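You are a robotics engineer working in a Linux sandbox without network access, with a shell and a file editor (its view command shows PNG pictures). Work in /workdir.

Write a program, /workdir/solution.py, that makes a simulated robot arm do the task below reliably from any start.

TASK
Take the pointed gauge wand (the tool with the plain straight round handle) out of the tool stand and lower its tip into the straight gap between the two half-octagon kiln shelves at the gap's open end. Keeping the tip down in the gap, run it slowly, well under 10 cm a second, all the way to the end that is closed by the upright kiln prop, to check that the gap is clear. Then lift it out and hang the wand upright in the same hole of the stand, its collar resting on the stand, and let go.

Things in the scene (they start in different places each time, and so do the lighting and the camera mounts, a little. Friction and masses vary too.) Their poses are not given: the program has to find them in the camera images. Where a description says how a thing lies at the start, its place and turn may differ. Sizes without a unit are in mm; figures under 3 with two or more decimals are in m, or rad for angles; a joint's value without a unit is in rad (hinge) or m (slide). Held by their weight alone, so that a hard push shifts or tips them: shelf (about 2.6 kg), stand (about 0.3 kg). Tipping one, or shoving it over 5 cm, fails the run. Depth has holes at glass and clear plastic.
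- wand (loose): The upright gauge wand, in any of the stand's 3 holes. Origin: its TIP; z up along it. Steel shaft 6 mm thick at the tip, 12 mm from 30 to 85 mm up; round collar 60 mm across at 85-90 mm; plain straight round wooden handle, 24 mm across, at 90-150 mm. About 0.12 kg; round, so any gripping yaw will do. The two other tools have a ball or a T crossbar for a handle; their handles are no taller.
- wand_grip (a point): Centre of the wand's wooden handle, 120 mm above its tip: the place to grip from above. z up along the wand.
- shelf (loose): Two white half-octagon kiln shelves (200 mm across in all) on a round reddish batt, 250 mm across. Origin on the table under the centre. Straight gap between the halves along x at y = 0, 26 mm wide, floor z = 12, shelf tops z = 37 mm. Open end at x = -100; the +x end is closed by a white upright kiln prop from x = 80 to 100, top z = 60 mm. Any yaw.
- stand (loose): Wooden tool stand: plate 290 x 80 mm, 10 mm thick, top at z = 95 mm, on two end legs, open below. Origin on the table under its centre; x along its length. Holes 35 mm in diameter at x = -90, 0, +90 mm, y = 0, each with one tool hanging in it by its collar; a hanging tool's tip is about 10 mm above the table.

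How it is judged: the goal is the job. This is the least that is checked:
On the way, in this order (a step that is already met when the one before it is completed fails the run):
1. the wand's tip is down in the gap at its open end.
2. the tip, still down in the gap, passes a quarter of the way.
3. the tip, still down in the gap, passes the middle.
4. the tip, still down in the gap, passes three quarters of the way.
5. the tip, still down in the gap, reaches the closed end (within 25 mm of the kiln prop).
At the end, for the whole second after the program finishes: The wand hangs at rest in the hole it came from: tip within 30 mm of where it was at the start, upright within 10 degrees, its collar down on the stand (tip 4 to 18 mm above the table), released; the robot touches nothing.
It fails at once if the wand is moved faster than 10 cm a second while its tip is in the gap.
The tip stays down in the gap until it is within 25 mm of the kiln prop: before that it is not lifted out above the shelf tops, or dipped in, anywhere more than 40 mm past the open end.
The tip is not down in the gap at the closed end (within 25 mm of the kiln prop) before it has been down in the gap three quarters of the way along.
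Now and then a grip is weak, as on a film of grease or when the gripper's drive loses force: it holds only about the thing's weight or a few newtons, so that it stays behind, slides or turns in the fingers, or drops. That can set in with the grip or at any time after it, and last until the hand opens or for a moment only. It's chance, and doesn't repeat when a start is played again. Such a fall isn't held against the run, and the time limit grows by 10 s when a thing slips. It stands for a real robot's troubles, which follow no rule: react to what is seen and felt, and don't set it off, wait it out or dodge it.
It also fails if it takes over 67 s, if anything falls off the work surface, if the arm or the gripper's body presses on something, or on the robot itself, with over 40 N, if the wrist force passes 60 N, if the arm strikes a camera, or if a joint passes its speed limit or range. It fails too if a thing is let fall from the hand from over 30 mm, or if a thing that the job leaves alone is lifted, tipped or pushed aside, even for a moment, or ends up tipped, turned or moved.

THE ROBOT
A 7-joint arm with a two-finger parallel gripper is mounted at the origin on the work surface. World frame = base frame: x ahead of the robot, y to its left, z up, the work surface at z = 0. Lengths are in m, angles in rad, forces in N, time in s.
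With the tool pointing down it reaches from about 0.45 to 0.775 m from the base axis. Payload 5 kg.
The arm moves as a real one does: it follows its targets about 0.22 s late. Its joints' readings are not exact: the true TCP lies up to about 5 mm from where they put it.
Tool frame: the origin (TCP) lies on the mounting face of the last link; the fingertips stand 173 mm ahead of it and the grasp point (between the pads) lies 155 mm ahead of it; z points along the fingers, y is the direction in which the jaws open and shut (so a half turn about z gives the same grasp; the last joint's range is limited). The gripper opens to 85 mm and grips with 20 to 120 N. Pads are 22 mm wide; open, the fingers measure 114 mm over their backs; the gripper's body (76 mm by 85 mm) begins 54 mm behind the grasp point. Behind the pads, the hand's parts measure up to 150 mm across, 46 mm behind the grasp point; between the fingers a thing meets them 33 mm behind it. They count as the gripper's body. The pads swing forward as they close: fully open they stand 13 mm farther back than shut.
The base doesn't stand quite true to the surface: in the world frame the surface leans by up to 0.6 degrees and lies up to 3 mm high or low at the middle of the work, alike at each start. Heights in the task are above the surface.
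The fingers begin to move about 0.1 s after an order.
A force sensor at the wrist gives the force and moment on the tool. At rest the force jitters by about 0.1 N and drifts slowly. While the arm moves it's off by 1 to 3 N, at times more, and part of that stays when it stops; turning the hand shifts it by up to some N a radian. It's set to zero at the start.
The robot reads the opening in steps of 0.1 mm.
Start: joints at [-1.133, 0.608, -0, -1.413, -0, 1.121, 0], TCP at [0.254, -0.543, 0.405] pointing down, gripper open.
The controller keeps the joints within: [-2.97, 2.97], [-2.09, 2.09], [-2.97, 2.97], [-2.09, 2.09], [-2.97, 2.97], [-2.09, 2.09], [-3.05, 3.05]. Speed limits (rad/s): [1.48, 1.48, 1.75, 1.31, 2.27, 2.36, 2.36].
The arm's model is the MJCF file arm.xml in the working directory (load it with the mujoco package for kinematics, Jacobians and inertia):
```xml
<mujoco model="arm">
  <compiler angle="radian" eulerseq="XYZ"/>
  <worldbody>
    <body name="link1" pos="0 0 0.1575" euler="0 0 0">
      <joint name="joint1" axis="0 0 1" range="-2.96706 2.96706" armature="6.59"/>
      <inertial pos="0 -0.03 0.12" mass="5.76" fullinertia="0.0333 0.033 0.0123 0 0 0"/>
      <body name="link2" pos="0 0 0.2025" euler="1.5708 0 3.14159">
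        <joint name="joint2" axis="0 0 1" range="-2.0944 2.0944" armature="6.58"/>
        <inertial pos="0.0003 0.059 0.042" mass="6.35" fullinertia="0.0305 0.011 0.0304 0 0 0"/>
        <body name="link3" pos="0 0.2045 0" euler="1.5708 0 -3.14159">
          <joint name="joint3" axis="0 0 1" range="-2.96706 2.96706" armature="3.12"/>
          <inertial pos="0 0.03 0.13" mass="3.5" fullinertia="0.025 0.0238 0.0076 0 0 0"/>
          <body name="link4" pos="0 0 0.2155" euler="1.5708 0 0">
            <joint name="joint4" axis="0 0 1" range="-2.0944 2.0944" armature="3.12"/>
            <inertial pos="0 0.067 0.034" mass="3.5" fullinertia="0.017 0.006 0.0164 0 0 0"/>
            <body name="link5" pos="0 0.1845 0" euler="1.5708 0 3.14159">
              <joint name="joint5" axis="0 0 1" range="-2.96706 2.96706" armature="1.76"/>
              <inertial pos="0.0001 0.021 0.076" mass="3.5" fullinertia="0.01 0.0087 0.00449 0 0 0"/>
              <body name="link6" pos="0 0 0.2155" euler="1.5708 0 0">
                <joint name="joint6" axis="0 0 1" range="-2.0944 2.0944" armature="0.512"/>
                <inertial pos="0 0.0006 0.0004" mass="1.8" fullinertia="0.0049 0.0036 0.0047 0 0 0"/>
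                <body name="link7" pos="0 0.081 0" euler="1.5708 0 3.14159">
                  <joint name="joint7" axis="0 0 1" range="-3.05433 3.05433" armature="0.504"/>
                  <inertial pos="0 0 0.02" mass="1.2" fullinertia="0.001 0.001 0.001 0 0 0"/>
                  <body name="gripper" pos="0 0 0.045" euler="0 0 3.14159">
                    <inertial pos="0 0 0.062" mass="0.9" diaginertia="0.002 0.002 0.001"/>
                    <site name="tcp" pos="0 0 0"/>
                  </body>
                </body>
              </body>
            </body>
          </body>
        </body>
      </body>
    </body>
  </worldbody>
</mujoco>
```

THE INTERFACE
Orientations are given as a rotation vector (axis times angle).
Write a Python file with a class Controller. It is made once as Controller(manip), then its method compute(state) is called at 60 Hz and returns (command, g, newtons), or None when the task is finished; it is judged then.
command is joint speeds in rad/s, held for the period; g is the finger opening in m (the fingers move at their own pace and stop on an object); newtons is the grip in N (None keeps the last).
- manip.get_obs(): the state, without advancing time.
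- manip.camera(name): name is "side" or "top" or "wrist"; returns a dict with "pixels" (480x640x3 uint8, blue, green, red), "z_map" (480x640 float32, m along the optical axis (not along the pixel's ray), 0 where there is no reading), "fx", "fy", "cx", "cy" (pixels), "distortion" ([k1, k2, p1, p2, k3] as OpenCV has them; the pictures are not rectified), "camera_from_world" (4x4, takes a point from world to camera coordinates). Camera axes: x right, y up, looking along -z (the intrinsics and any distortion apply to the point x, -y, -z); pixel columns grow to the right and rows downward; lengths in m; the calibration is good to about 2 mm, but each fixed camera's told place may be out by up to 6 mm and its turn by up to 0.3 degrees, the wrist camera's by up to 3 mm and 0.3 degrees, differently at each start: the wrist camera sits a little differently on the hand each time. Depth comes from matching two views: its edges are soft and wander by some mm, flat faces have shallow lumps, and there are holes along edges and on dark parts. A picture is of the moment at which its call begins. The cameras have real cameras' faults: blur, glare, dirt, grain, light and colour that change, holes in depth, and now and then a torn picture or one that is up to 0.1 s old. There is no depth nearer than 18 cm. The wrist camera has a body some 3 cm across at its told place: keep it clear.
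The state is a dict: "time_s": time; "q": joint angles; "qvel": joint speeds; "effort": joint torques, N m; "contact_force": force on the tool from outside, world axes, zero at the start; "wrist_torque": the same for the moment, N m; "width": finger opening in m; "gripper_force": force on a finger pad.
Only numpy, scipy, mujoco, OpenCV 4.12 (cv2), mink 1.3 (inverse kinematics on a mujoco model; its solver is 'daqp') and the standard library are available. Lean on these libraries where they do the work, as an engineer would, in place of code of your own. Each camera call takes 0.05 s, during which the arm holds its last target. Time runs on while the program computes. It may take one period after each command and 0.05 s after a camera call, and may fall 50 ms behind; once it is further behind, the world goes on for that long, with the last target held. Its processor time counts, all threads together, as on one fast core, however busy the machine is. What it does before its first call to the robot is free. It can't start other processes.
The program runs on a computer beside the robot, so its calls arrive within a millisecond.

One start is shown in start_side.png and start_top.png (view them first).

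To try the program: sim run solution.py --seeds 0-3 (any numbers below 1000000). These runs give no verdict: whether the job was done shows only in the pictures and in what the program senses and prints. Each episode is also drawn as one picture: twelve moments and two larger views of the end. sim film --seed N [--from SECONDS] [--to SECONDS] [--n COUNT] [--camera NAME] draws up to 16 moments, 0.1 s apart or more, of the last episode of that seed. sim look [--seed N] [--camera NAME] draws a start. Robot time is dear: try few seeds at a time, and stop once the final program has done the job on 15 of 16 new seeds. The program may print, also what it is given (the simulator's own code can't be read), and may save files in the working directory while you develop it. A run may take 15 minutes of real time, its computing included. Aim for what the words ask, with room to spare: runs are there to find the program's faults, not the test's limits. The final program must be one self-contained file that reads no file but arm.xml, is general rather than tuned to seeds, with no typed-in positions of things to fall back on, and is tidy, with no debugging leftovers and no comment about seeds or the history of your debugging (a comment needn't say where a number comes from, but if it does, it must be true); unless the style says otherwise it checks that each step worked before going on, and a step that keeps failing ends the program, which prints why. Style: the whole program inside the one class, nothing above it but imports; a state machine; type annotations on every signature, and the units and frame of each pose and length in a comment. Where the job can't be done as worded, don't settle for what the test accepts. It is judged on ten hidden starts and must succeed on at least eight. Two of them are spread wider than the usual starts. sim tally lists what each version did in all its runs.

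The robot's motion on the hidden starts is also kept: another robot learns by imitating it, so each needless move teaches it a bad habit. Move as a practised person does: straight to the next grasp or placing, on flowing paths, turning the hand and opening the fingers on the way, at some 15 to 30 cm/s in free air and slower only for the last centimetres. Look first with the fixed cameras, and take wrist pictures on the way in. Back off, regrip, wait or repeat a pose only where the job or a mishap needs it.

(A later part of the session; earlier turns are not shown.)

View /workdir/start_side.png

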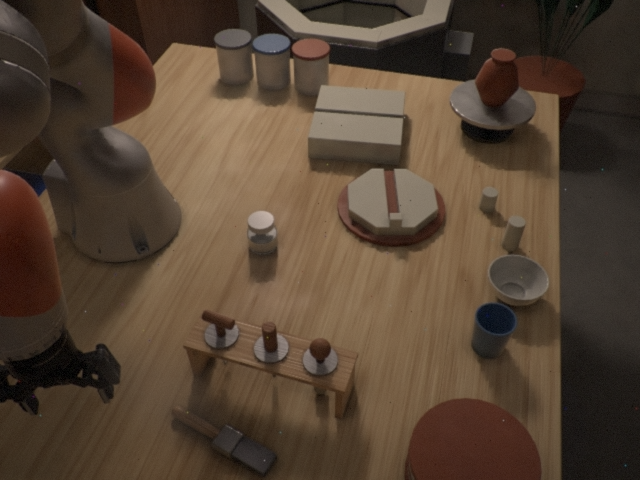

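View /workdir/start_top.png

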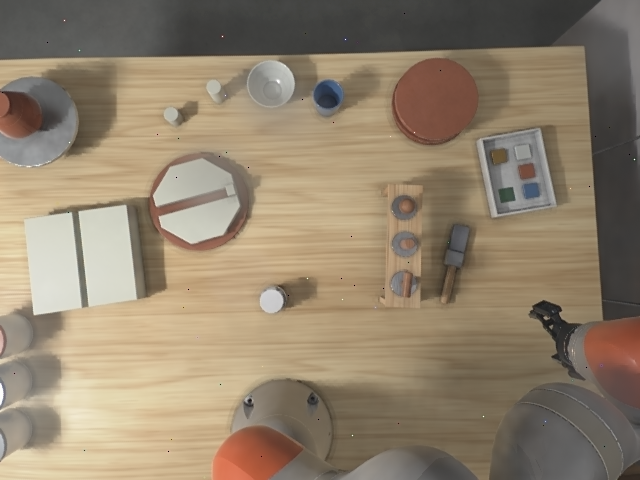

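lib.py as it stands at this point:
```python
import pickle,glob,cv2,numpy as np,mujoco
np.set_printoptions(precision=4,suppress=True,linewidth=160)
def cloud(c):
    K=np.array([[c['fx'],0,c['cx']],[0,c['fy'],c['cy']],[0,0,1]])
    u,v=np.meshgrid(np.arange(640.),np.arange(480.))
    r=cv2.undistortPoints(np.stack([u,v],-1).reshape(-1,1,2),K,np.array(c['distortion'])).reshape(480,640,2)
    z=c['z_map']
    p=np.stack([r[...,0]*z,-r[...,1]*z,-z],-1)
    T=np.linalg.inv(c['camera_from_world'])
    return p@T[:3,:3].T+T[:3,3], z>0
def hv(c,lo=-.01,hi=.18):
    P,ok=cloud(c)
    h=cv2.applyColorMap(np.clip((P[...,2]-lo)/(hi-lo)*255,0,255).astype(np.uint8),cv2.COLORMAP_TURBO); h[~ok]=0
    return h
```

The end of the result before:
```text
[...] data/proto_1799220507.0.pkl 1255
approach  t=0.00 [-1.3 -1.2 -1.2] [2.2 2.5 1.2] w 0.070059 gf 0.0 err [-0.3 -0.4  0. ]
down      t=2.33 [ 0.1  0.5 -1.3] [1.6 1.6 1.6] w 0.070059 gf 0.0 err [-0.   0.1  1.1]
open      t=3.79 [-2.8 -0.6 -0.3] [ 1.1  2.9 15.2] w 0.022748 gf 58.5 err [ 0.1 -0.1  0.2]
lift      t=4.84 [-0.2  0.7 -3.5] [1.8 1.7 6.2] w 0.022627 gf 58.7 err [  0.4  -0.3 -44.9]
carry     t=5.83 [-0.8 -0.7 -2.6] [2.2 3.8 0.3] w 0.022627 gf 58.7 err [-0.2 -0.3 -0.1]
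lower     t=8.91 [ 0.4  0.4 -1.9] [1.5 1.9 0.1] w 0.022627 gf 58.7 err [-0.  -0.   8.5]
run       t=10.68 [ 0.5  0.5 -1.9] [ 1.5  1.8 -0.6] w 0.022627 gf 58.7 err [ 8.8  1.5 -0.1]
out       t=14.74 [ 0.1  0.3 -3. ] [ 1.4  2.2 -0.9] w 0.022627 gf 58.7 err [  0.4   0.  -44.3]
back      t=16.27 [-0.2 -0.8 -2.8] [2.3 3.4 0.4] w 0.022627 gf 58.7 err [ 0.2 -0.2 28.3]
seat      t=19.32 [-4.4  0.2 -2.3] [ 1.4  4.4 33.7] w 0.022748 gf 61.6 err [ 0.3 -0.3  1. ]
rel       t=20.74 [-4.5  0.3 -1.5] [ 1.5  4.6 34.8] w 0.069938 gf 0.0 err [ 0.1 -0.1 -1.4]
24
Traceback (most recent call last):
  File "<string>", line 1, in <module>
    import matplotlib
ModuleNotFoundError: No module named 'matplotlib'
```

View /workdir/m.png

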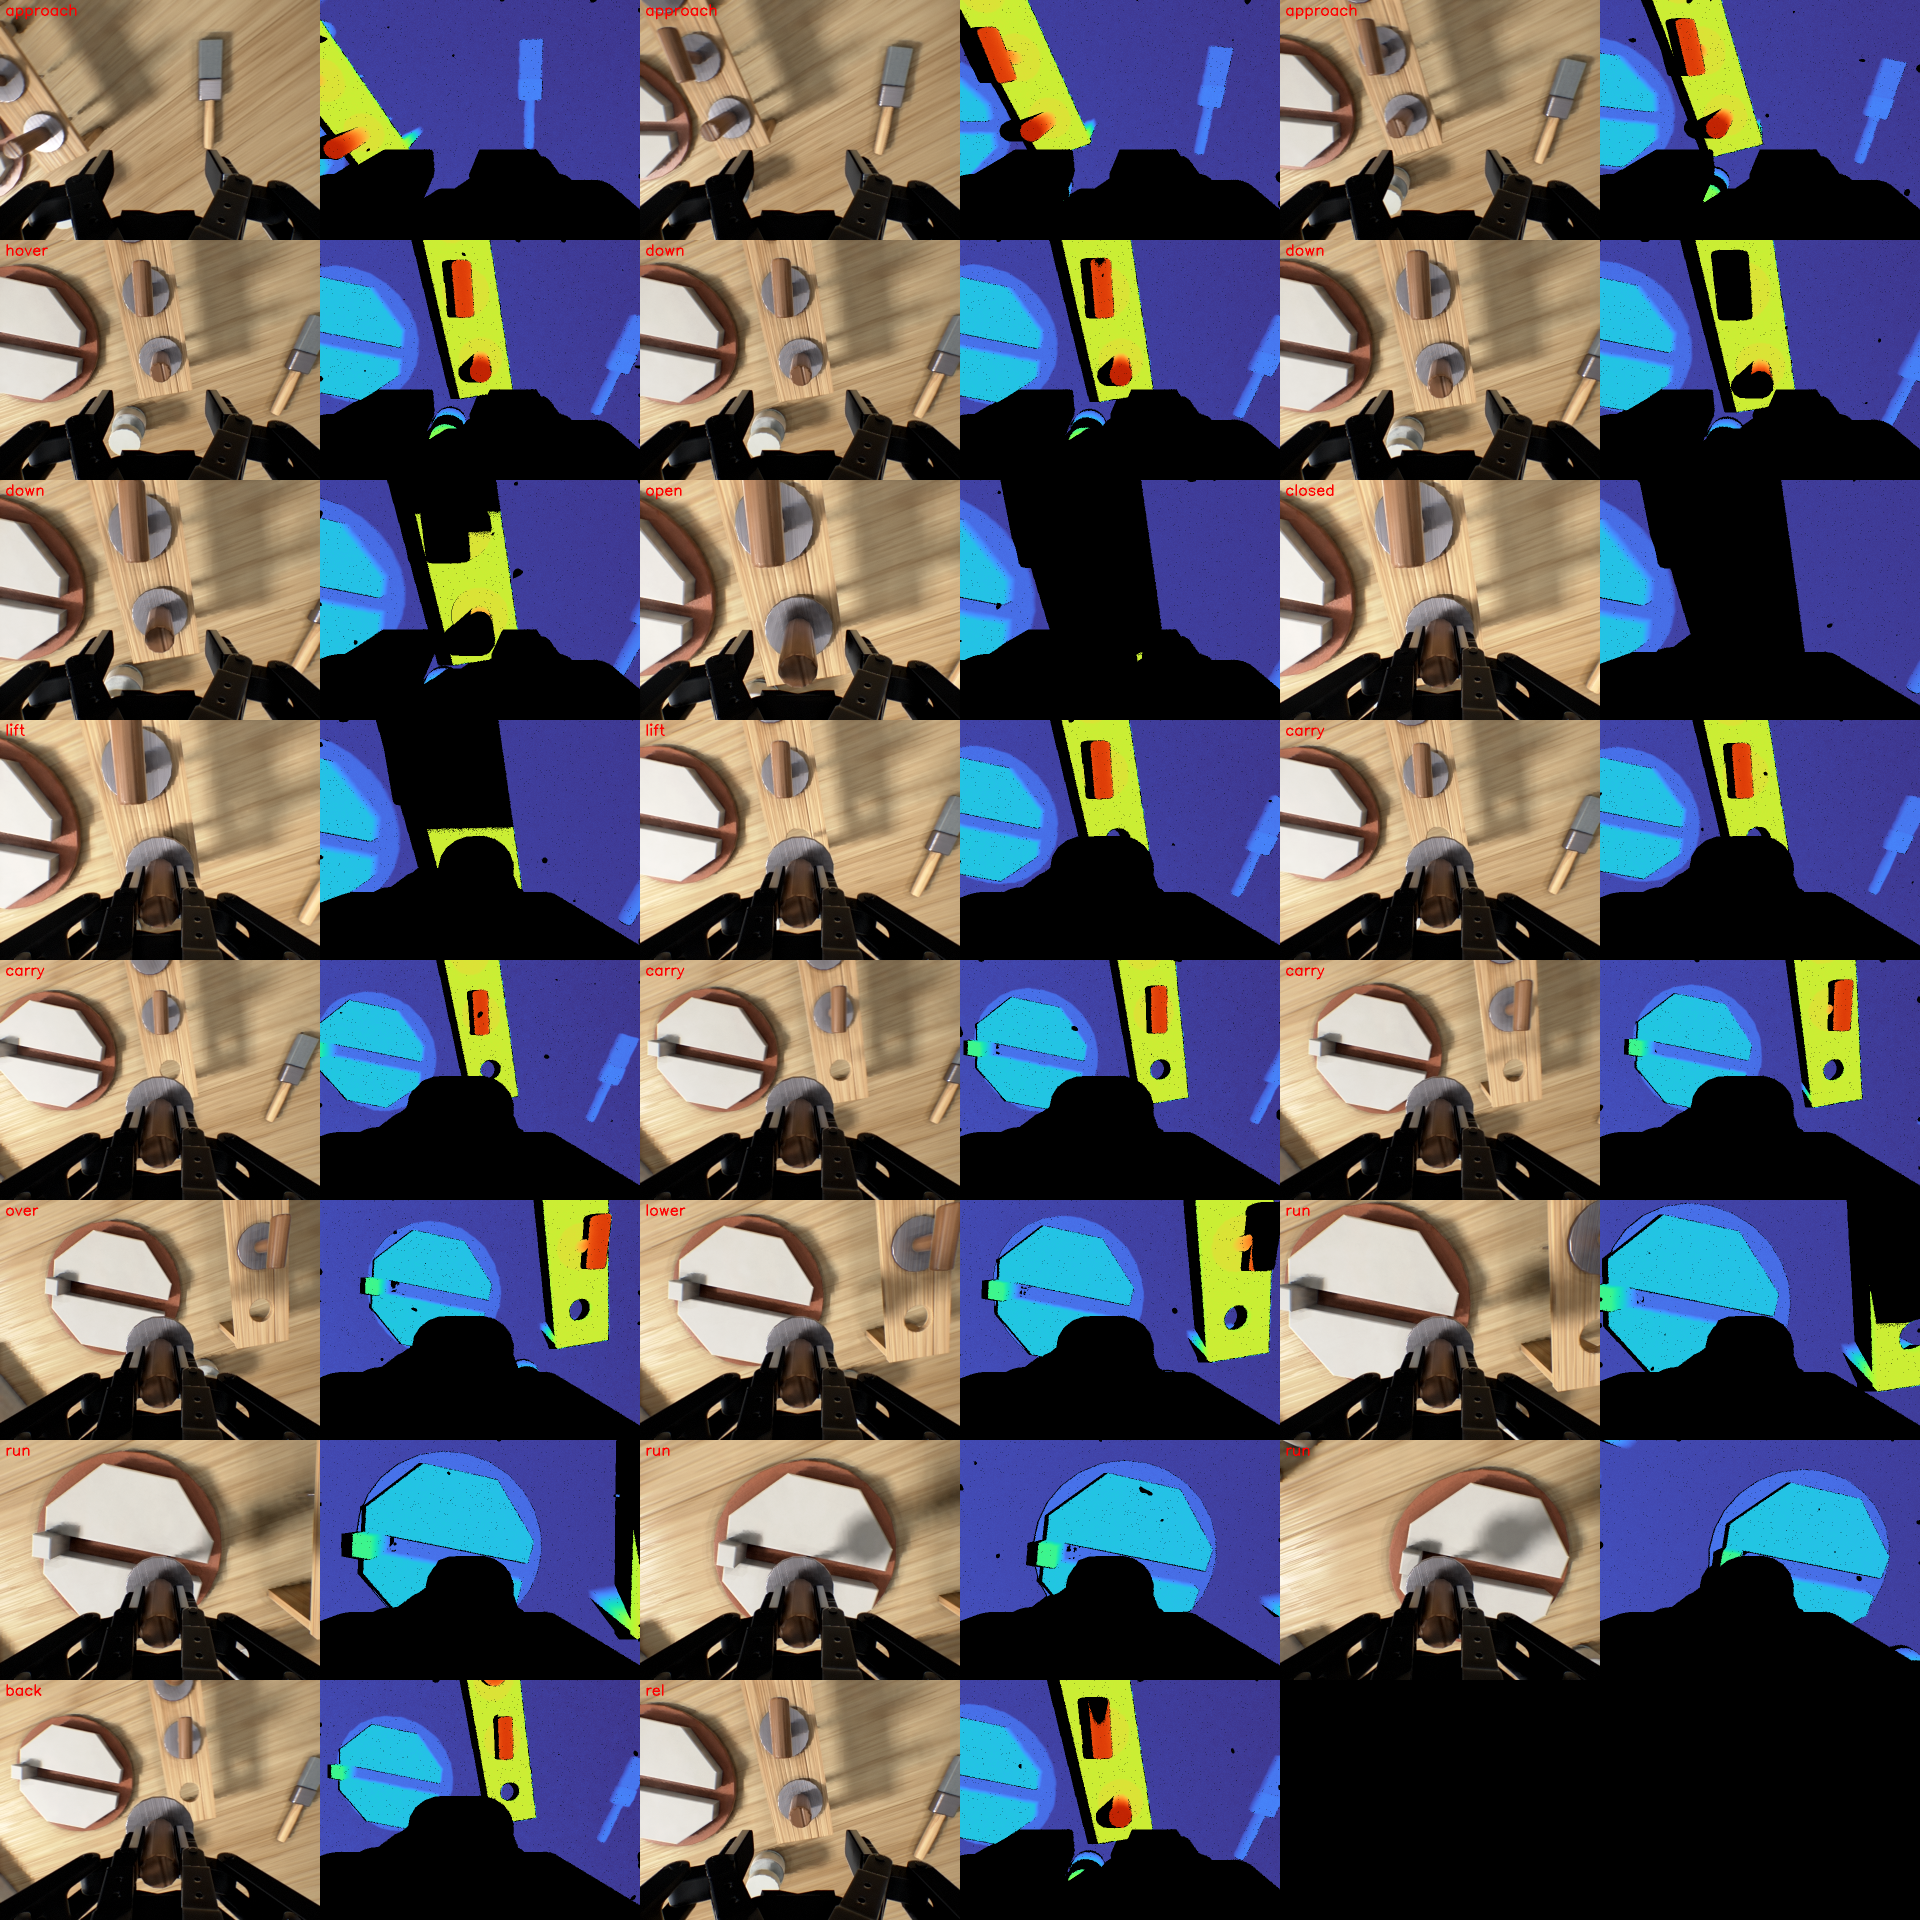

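```bash
cd /workdir; python -c "
from lib import *
F=sorted(glob.glob('data/proto*'));rows=[]
for f in F:
  log,pics=pickle.load(open(f,'rb'));r=[]
  for t,n,st,c in pics:
    if n=='wrist' and t in('over','hover'):
      im=c['pixels'].copy();m=(c['z_map']==0).astype(np.uint8);m=cv2.morphologyEx(m,cv2.MORPH_OPEN,np.ones((5,5)))
      a=cv2.resize(im[200:440,200:440],None,fx=2,fy=2,interpolation=cv2.INTER_CUBIC);mm=cv2.resize(m[200:440,200:440],None,fx=2,fy=2,interpolation=0)
      a[cv2.morphologyEx(mm,cv2.MORPH_GRADIENT,np.ones((2,2)))>0]=(0,255,0)
      if t=='hover':
        P,ok=cloud(c);top=np.percentile(P[200:320,280:360,2][ok[200:320,280:360]],97)
        a=cv2.addWeighted(a,.6,cv2.resize(hv(c,top-.08,top+.005)[200:440,200:440],None,fx=2,fy=2,interpolation=0),.4,0)
      r.append(a)
    if n=='side' and t=='over':
      h=hv(c,0,.3);p=[l for l in log if l['time_s']>=st['time_s']][0]['p']-[0,0,.04];x=c['camera_from_world']@np.r_[p,1];u=int(c['cx']-c['fx']*x[0]/x[2]);v=max(60,int(c['cy']+c['fy']*x[1]/x[2]))
      for im in (c['pixels'],h): r.append(cv2.resize(im[v-60:v+60,u-60:u+60],(480,480),interpolation=0))
  rows.append(np.hstack(r))
cv2.imwrite('m.png',np.vstack(rows))
log,pics=pickle.load(open(F[0],'rb'))
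for l in log:
  if 4.15<l['time_s']<5.9: print(round(l['time_s'],3),round(l['width'],4),round(l['gripper_force'],1),l['contact_force'].round(1),l['wrist_torque'].round(3),round(l['ref'][2],4),round(l['p'][2],4))
"
```

View /workdir/m.png

```text
4.167 0.0701 0.0 [-0.6  0.2 -0.2] [ 0.008 -0.004 -0.003] 0.1323 0.1333
4.183 0.0701 0.0 [-0.6  0.3 -0.5] [ 0.007  0.007 -0.002] 0.1323 0.1332
4.25 0.0701 0.0 [-0.7  0.3 -0.1] [ 0.002  0.008 -0.   ] 0.1323 0.1328
4.267 0.0701 0.0 [-0.4  0.3 -0.2] [ 0.004  0.007 -0.006] 0.1323 0.1327
4.283 0.0701 0.0 [-0.7  0.3 -0.1] [ 0.007  0.009 -0.001] 0.1323 0.1327
4.3 0.0701 0.0 [-0.6  0.2  0.1] [ 0.005  0.005 -0.   ] 0.1323 0.1326
4.317 0.0701 0.0 [-0.6  0.1 -0.1] [ 0.007  0.003 -0.006] 0.1323 0.1326
4.333 0.0701 0.0 [-0.9  0.1 -0.3] [ 0.005  0.    -0.001] 0.1323 0.1325
4.35 0.0686 0.0 [-0.8  0.1 -0.3] [ 0.002 -0.001 -0.003] 0.1323 0.1325
4.367 0.0665 0.0 [-0.7  0.1 -0.3] [ 0.002  0.001 -0.004] 0.1323 0.1325
4.383 0.0643 0.0 [-0.7  0.1 -0.2] [ 0.006  0.003 -0.001] 0.1323 0.1324
4.4 0.0618 0.0 [-0.6  0.1  0. ] [ 0.007  0.008 -0.006] 0.1323 0.1324
4.417 0.0594 0.0 [-0.8  0.1 -0.1] [ 0.003  0.    -0.001] 0.1323 0.1324
4.433 0.057 0.0 [-0.8  0.  -0.1] [ 0.01   0.003 -0.002] 0.1323 0.1324
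4.45 0.0546 0.0 [-0.8  0.1 -0. ] [ 0.011 -0.002 -0.003] 0.1323 0.1324
4.467 0.052 0.0 [-0.8  0.2 -0.2] [ 0.009  0.006 -0.004] 0.1323 0.1324
4.483 0.0495 0.0 [-0.7  0.2 -0. ] [ 0.007 -0.002 -0.011] 0.1323 0.1323
4.5 0.0469 0.0 [-0.8  0.1 -0.1] [-0.002  0.002  0.001] 0.1323 0.1323
4.517 0.0444 0.0 [-0.9  0.2 -0.3] [ 0.006  0.002 -0.004] 0.1323 0.1323
4.533 0.0419 0.0 [-0.9  0.1 -0.1] [ 0.003  0.003 -0.003] 0.1323 0.1323
4.55 0.0393 0.0 [-0.7  0.1 -0.1] [0.007 0.004 0.001] 0.1323 0.1323
4.567 0.0368 0.0 [-0.8  0.2 -0. ] [-0.009  0.007 -0.005] 0.1323 0.1323
4.583 0.0344 0.0 [-0.8  0.1 -0.1] [ 0.008  0.004 -0.006] 0.1323 0.1323
4.6 0.0318 0.0 [-0.7 -0.1 -0. ] [ 0.009  0.004 -0.   ] 0.1323 0.1323
4.617 0.0293 0.0 [-0.8  0.  -0.1] [-0.001  0.    -0.008] 0.1323 0.1323
4.633 0.0267 0.0 [-0.8  0.1 -0.2] [ 0.006  0.008 -0.005] 0.1323 0.1323
4.65 0.0242 0.4 [-0.   2.6  1. ] [ 0.271 -0.076 -0.002] 0.1323 0.1323
4.667 0.0227 58.7 [-5.3  0.2 17. ] [0.29  0.743 0.008] 0.1323 0.1323
4.683 0.0227 58.2 [-1.9  0.5  8.7] [ 0.161  0.236 -0.002] 0.1323 0.1324
4.7 0.0227 58.4 [-1.3  0.2  5.9] [0.157 0.144 0.007] 0.1323 0.1324
4.717 0.0227 58.4 [-1.8  0.1  6.5] [0.13  0.173 0.006] 0.1323 0.1324
4.733 0.0227 58.4 [-1.9  0.1  6.9] [0.141 0.179 0.007] 0.1323 0.1324
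4.75 0.0227 58.4 [-1.7  0.   6.9] [0.147 0.176 0.007] 0.1323 0.1324
4.767 0.0227 58.4 [-1.7  0.1  6.9] [0.14  0.18  0.003] 0.1323 0.1324
4.783 0.0227 58.4 [-1.7  0.   6.9] [0.145 0.183 0.007] 0.1323 0.1324
4.8 0.0227 58.4 [-1.8  0.   6.8] [0.146 0.179 0.003] 0.1323 0.1324
4.817 0.0227 58.4 [-1.9  0.2  7. ] [0.148 0.175 0.   ] 0.1323 0.1324
4.833 0.0227 58.4 [-1.8  0.1  6.8] [0.149 0.185 0.005] 0.1323 0.1324
4.85 0.0227 58.4 [-1.9  0.2  6.8] [ 0.144  0.182 -0.001] 0.1323 0.1324
4.867 0.0227 58.4 [-1.9  0.2  7. ] [0.149 0.18  0.003] 0.1323 0.1324
4.883 0.0227 58.4 [-1.9 -0.   7. ] [0.147 0.189 0.003] 0.1323 0.1324
4.9 0.0227 58.4 [-2.  0.  7.] [0.145 0.187 0.008] 0.1323 0.1324
4.917 0.0227 58.4 [-1.9  0.1  6.9] [0.146 0.185 0.005] 0.1323 0.1324
4.933 0.0227 58.4 [-1.9  0.1  6.9] [0.147 0.191 0.007] 0.1323 0.1324
4.95 0.0227 58.4 [-2.   0.2  7.1] [0.146 0.184 0.007] 0.1323 0.1324
4.967 0.0227 58.4 [-1.8  0.2  7. ] [0.148 0.191 0.002] 0.1323 0.1324
4.983 0.0227 58.4 [-1.9  0.2  6.9] [0.149 0.188 0.005] 0.1323 0.1324
5.0 0.0227 58.4 [-1.9  0.2  6.8] [0.148 0.191 0.005] 0.1323 0.1324
5.017 0.0227 58.4 [-1.9  0.1  7. ] [0.146 0.186 0.002] 0.1323 0.1324
5.033 0.0227 58.4 [-1.8  0.2  6.9] [0.147 0.196 0.005] 0.1323 0.1324
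5.05 0.0227 58.4 [-1.8  0.2  7. ] [0.15  0.187 0.003] 0.1323 0.1324
5.067 0.0227 58.4 [-1.8  0.1  7.1] [ 0.151  0.185 -0.002] 0.1323 0.1324
5.083 0.0227 58.4 [-1.9  0.   7. ] [ 0.147  0.191 -0.003] 0.1323 0.1324
5.1 0.0227 58.4 [-1.8  0.1  7.1] [0.147 0.193 0.004] 0.1323 0.1324
5.117 0.0227 58.4 [-1.8  0.1  7.1] [0.144 0.193 0.005] 0.1323 0.1324
5.133 0.0227 58.4 [-1.8  0.   7. ] [0.153 0.191 0.01 ] 0.1323 0.1324
5.15 0.0227 58.4 [-1.9  0.2  6.9] [0.147 0.193 0.006] 0.1323 0.1324
5.167 0.0227 58.4 [-1.9  0.2  6.9] [0.15  0.196 0.005] 0.1323 0.1324
5.183 0.0227 58.4 [-1.9  0.2  6.9] [0.148 0.194 0.001] 0.1323 0.1324
5.2 0.0227 58.4 [-1.8  0.1  6.9] [0.148 0.195 0.001] 0.1323 0.1324
5.217 0.0227 58.4 [-2.   0.2  6.9] [0.147 0.199 0.006] 0.1323 0.1324
5.233 0.0227 58.4 [-1.9  0.2  7. ] [0.15  0.205 0.009] 0.1323 0.1324
5.3 0.0227 58.4 [-2.   0.1  7. ] [ 0.15   0.205 -0.001] 0.1323 0.1324
5.317 0.0227 58.4 [-2.   0.1  7.2] [ 0.147  0.199 -0.004] 0.1324 0.1324
5.333 0.0227 58.4 [-1.8  0.3  7. ] [0.156 0.204 0.009] 0.1325 0.1324
5.35 0.0227 58.4 [-1.7  0.3  6.9] [0.146 0.2   0.006] 0.1328 0.1324
5.367 0.0227 58.4 [-1.8  0.2  6.9] [0.148 0.19  0.   ] 0.1332 0.1324
5.383 0.0227 58.4 [-1.7  0.1  6.3] [0.142 0.179 0.01 ] 0.1338 0.1325
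5.4 0.0227 58.4 [-1.6  0.1  5.4] [0.129 0.142 0.007] 0.1347 0.1325
5.417 0.0227 58.4 [-1.3  0.1  3.8] [0.118 0.09  0.008] 0.1358 0.1325
5.433 0.0227 58.5 [-0.8  0.2  1.3] [ 0.087 -0.007  0.003] 0.1372 0.1325
5.45 0.0226 58.7 [-0.5  0.1 -1.5] [ 0.    -0.015  0.003] 0.1388 0.1326
5.467 0.0226 58.7 [-0.8  0.3 -2.2] [ 0.008  0.006 -0.005] 0.1408 0.1326
5.483 0.0226 58.7 [-0.8  0.1 -2.1] [ 0.005  0.002 -0.002] 0.143 0.1328
5.5 0.0226 58.7 [-0.9  0.1 -2.6] [ 0.002  0.005 -0.   ] 0.1455 0.133
5.517 0.0226 58.7 [-0.8  0.4 -2.6] [ 0.005  0.009 -0.003] 0.1482 0.1334
5.533 0.0226 58.7 [-0.6  0.4 -2.8] [0.008 0.001 0.005] 0.1511 0.1339
5.55 0.0226 58.7 [-0.3 -0.  -3.1] [ 0.013  0.006 -0.005] 0.1542 0.1345
5.567 0.0226 58.7 [-0.3  0.2 -2.8] [0.007 0.004 0.001] 0.1574 0.1352
5.583 0.0226 58.7 [-0.5  0.2 -3.1] [ 0.007  0.002 -0.003] 0.1606 0.1362
5.6 0.0226 58.7 [-0.6  0.1 -3.1] [ 0.003  0.006 -0.003] 0.1639 0.1372
5.617 0.0226 58.7 [-0.5  0.2 -3.3] [ 0.008  0.002 -0.002] 0.1673 0.1385
5.633 0.0226 58.7 [-0.6  0.1 -2.9] [ 0.002  0.005 -0.004] 0.1706 0.1399
5.65 0.0226 58.7 [-0.4  0.3 -2.6] [ 0.015  0.007 -0.001] 0.1739 0.1416
5.667 0.0226 58.7 [-0.8  0.2 -2.6] [ 0.007  0.003 -0.001] 0.1773 0.1433
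5.683 0.0226 58.7 [-0.9  0.2 -2.6] [0.007 0.005 0.   ] 0.1806 0.1453
5.7 0.0226 58.7 [-1.   0.8 -2.3] [0.004 0.003 0.   ] 0.1839 0.1474
5.717 0.0226 58.7 [-0.9  0.9 -2. ] [0.004 0.002 0.001] 0.1873 0.1496
5.783 0.0226 58.7 [-0.5 -0.3 -1.2] [0.011 0.004 0.002] 0.1906 0.1595
5.8 0.0226 58.7 [-0.7  0.1 -1. ] [0.005 0.004 0.001] 0.1939 0.162
5.817 0.0226 58.7 [-0.1 -0.  -1.4] [ 0.004 -0.004 -0.001] 0.1973 0.1643
5.833 0.0226 58.7 [-0.5  0.  -1.8] [ 0.003 -0.008  0.008] 0.2006 0.1666
5.85 0.0226 58.7 [-0.8  0.1 -1.9] [ 0.002  0.006 -0.   ] 0.2039 0.1689
5.867 0.0226 58.7 [-0.7  0.8 -2.1] [ 0.008  0.004 -0.002] 0.2073 0.1711
5.883 0.0226 58.7 [-1.3  1.2 -2.3] [ 0.012  0.012 -0.004] 0.2106 0.1735
```

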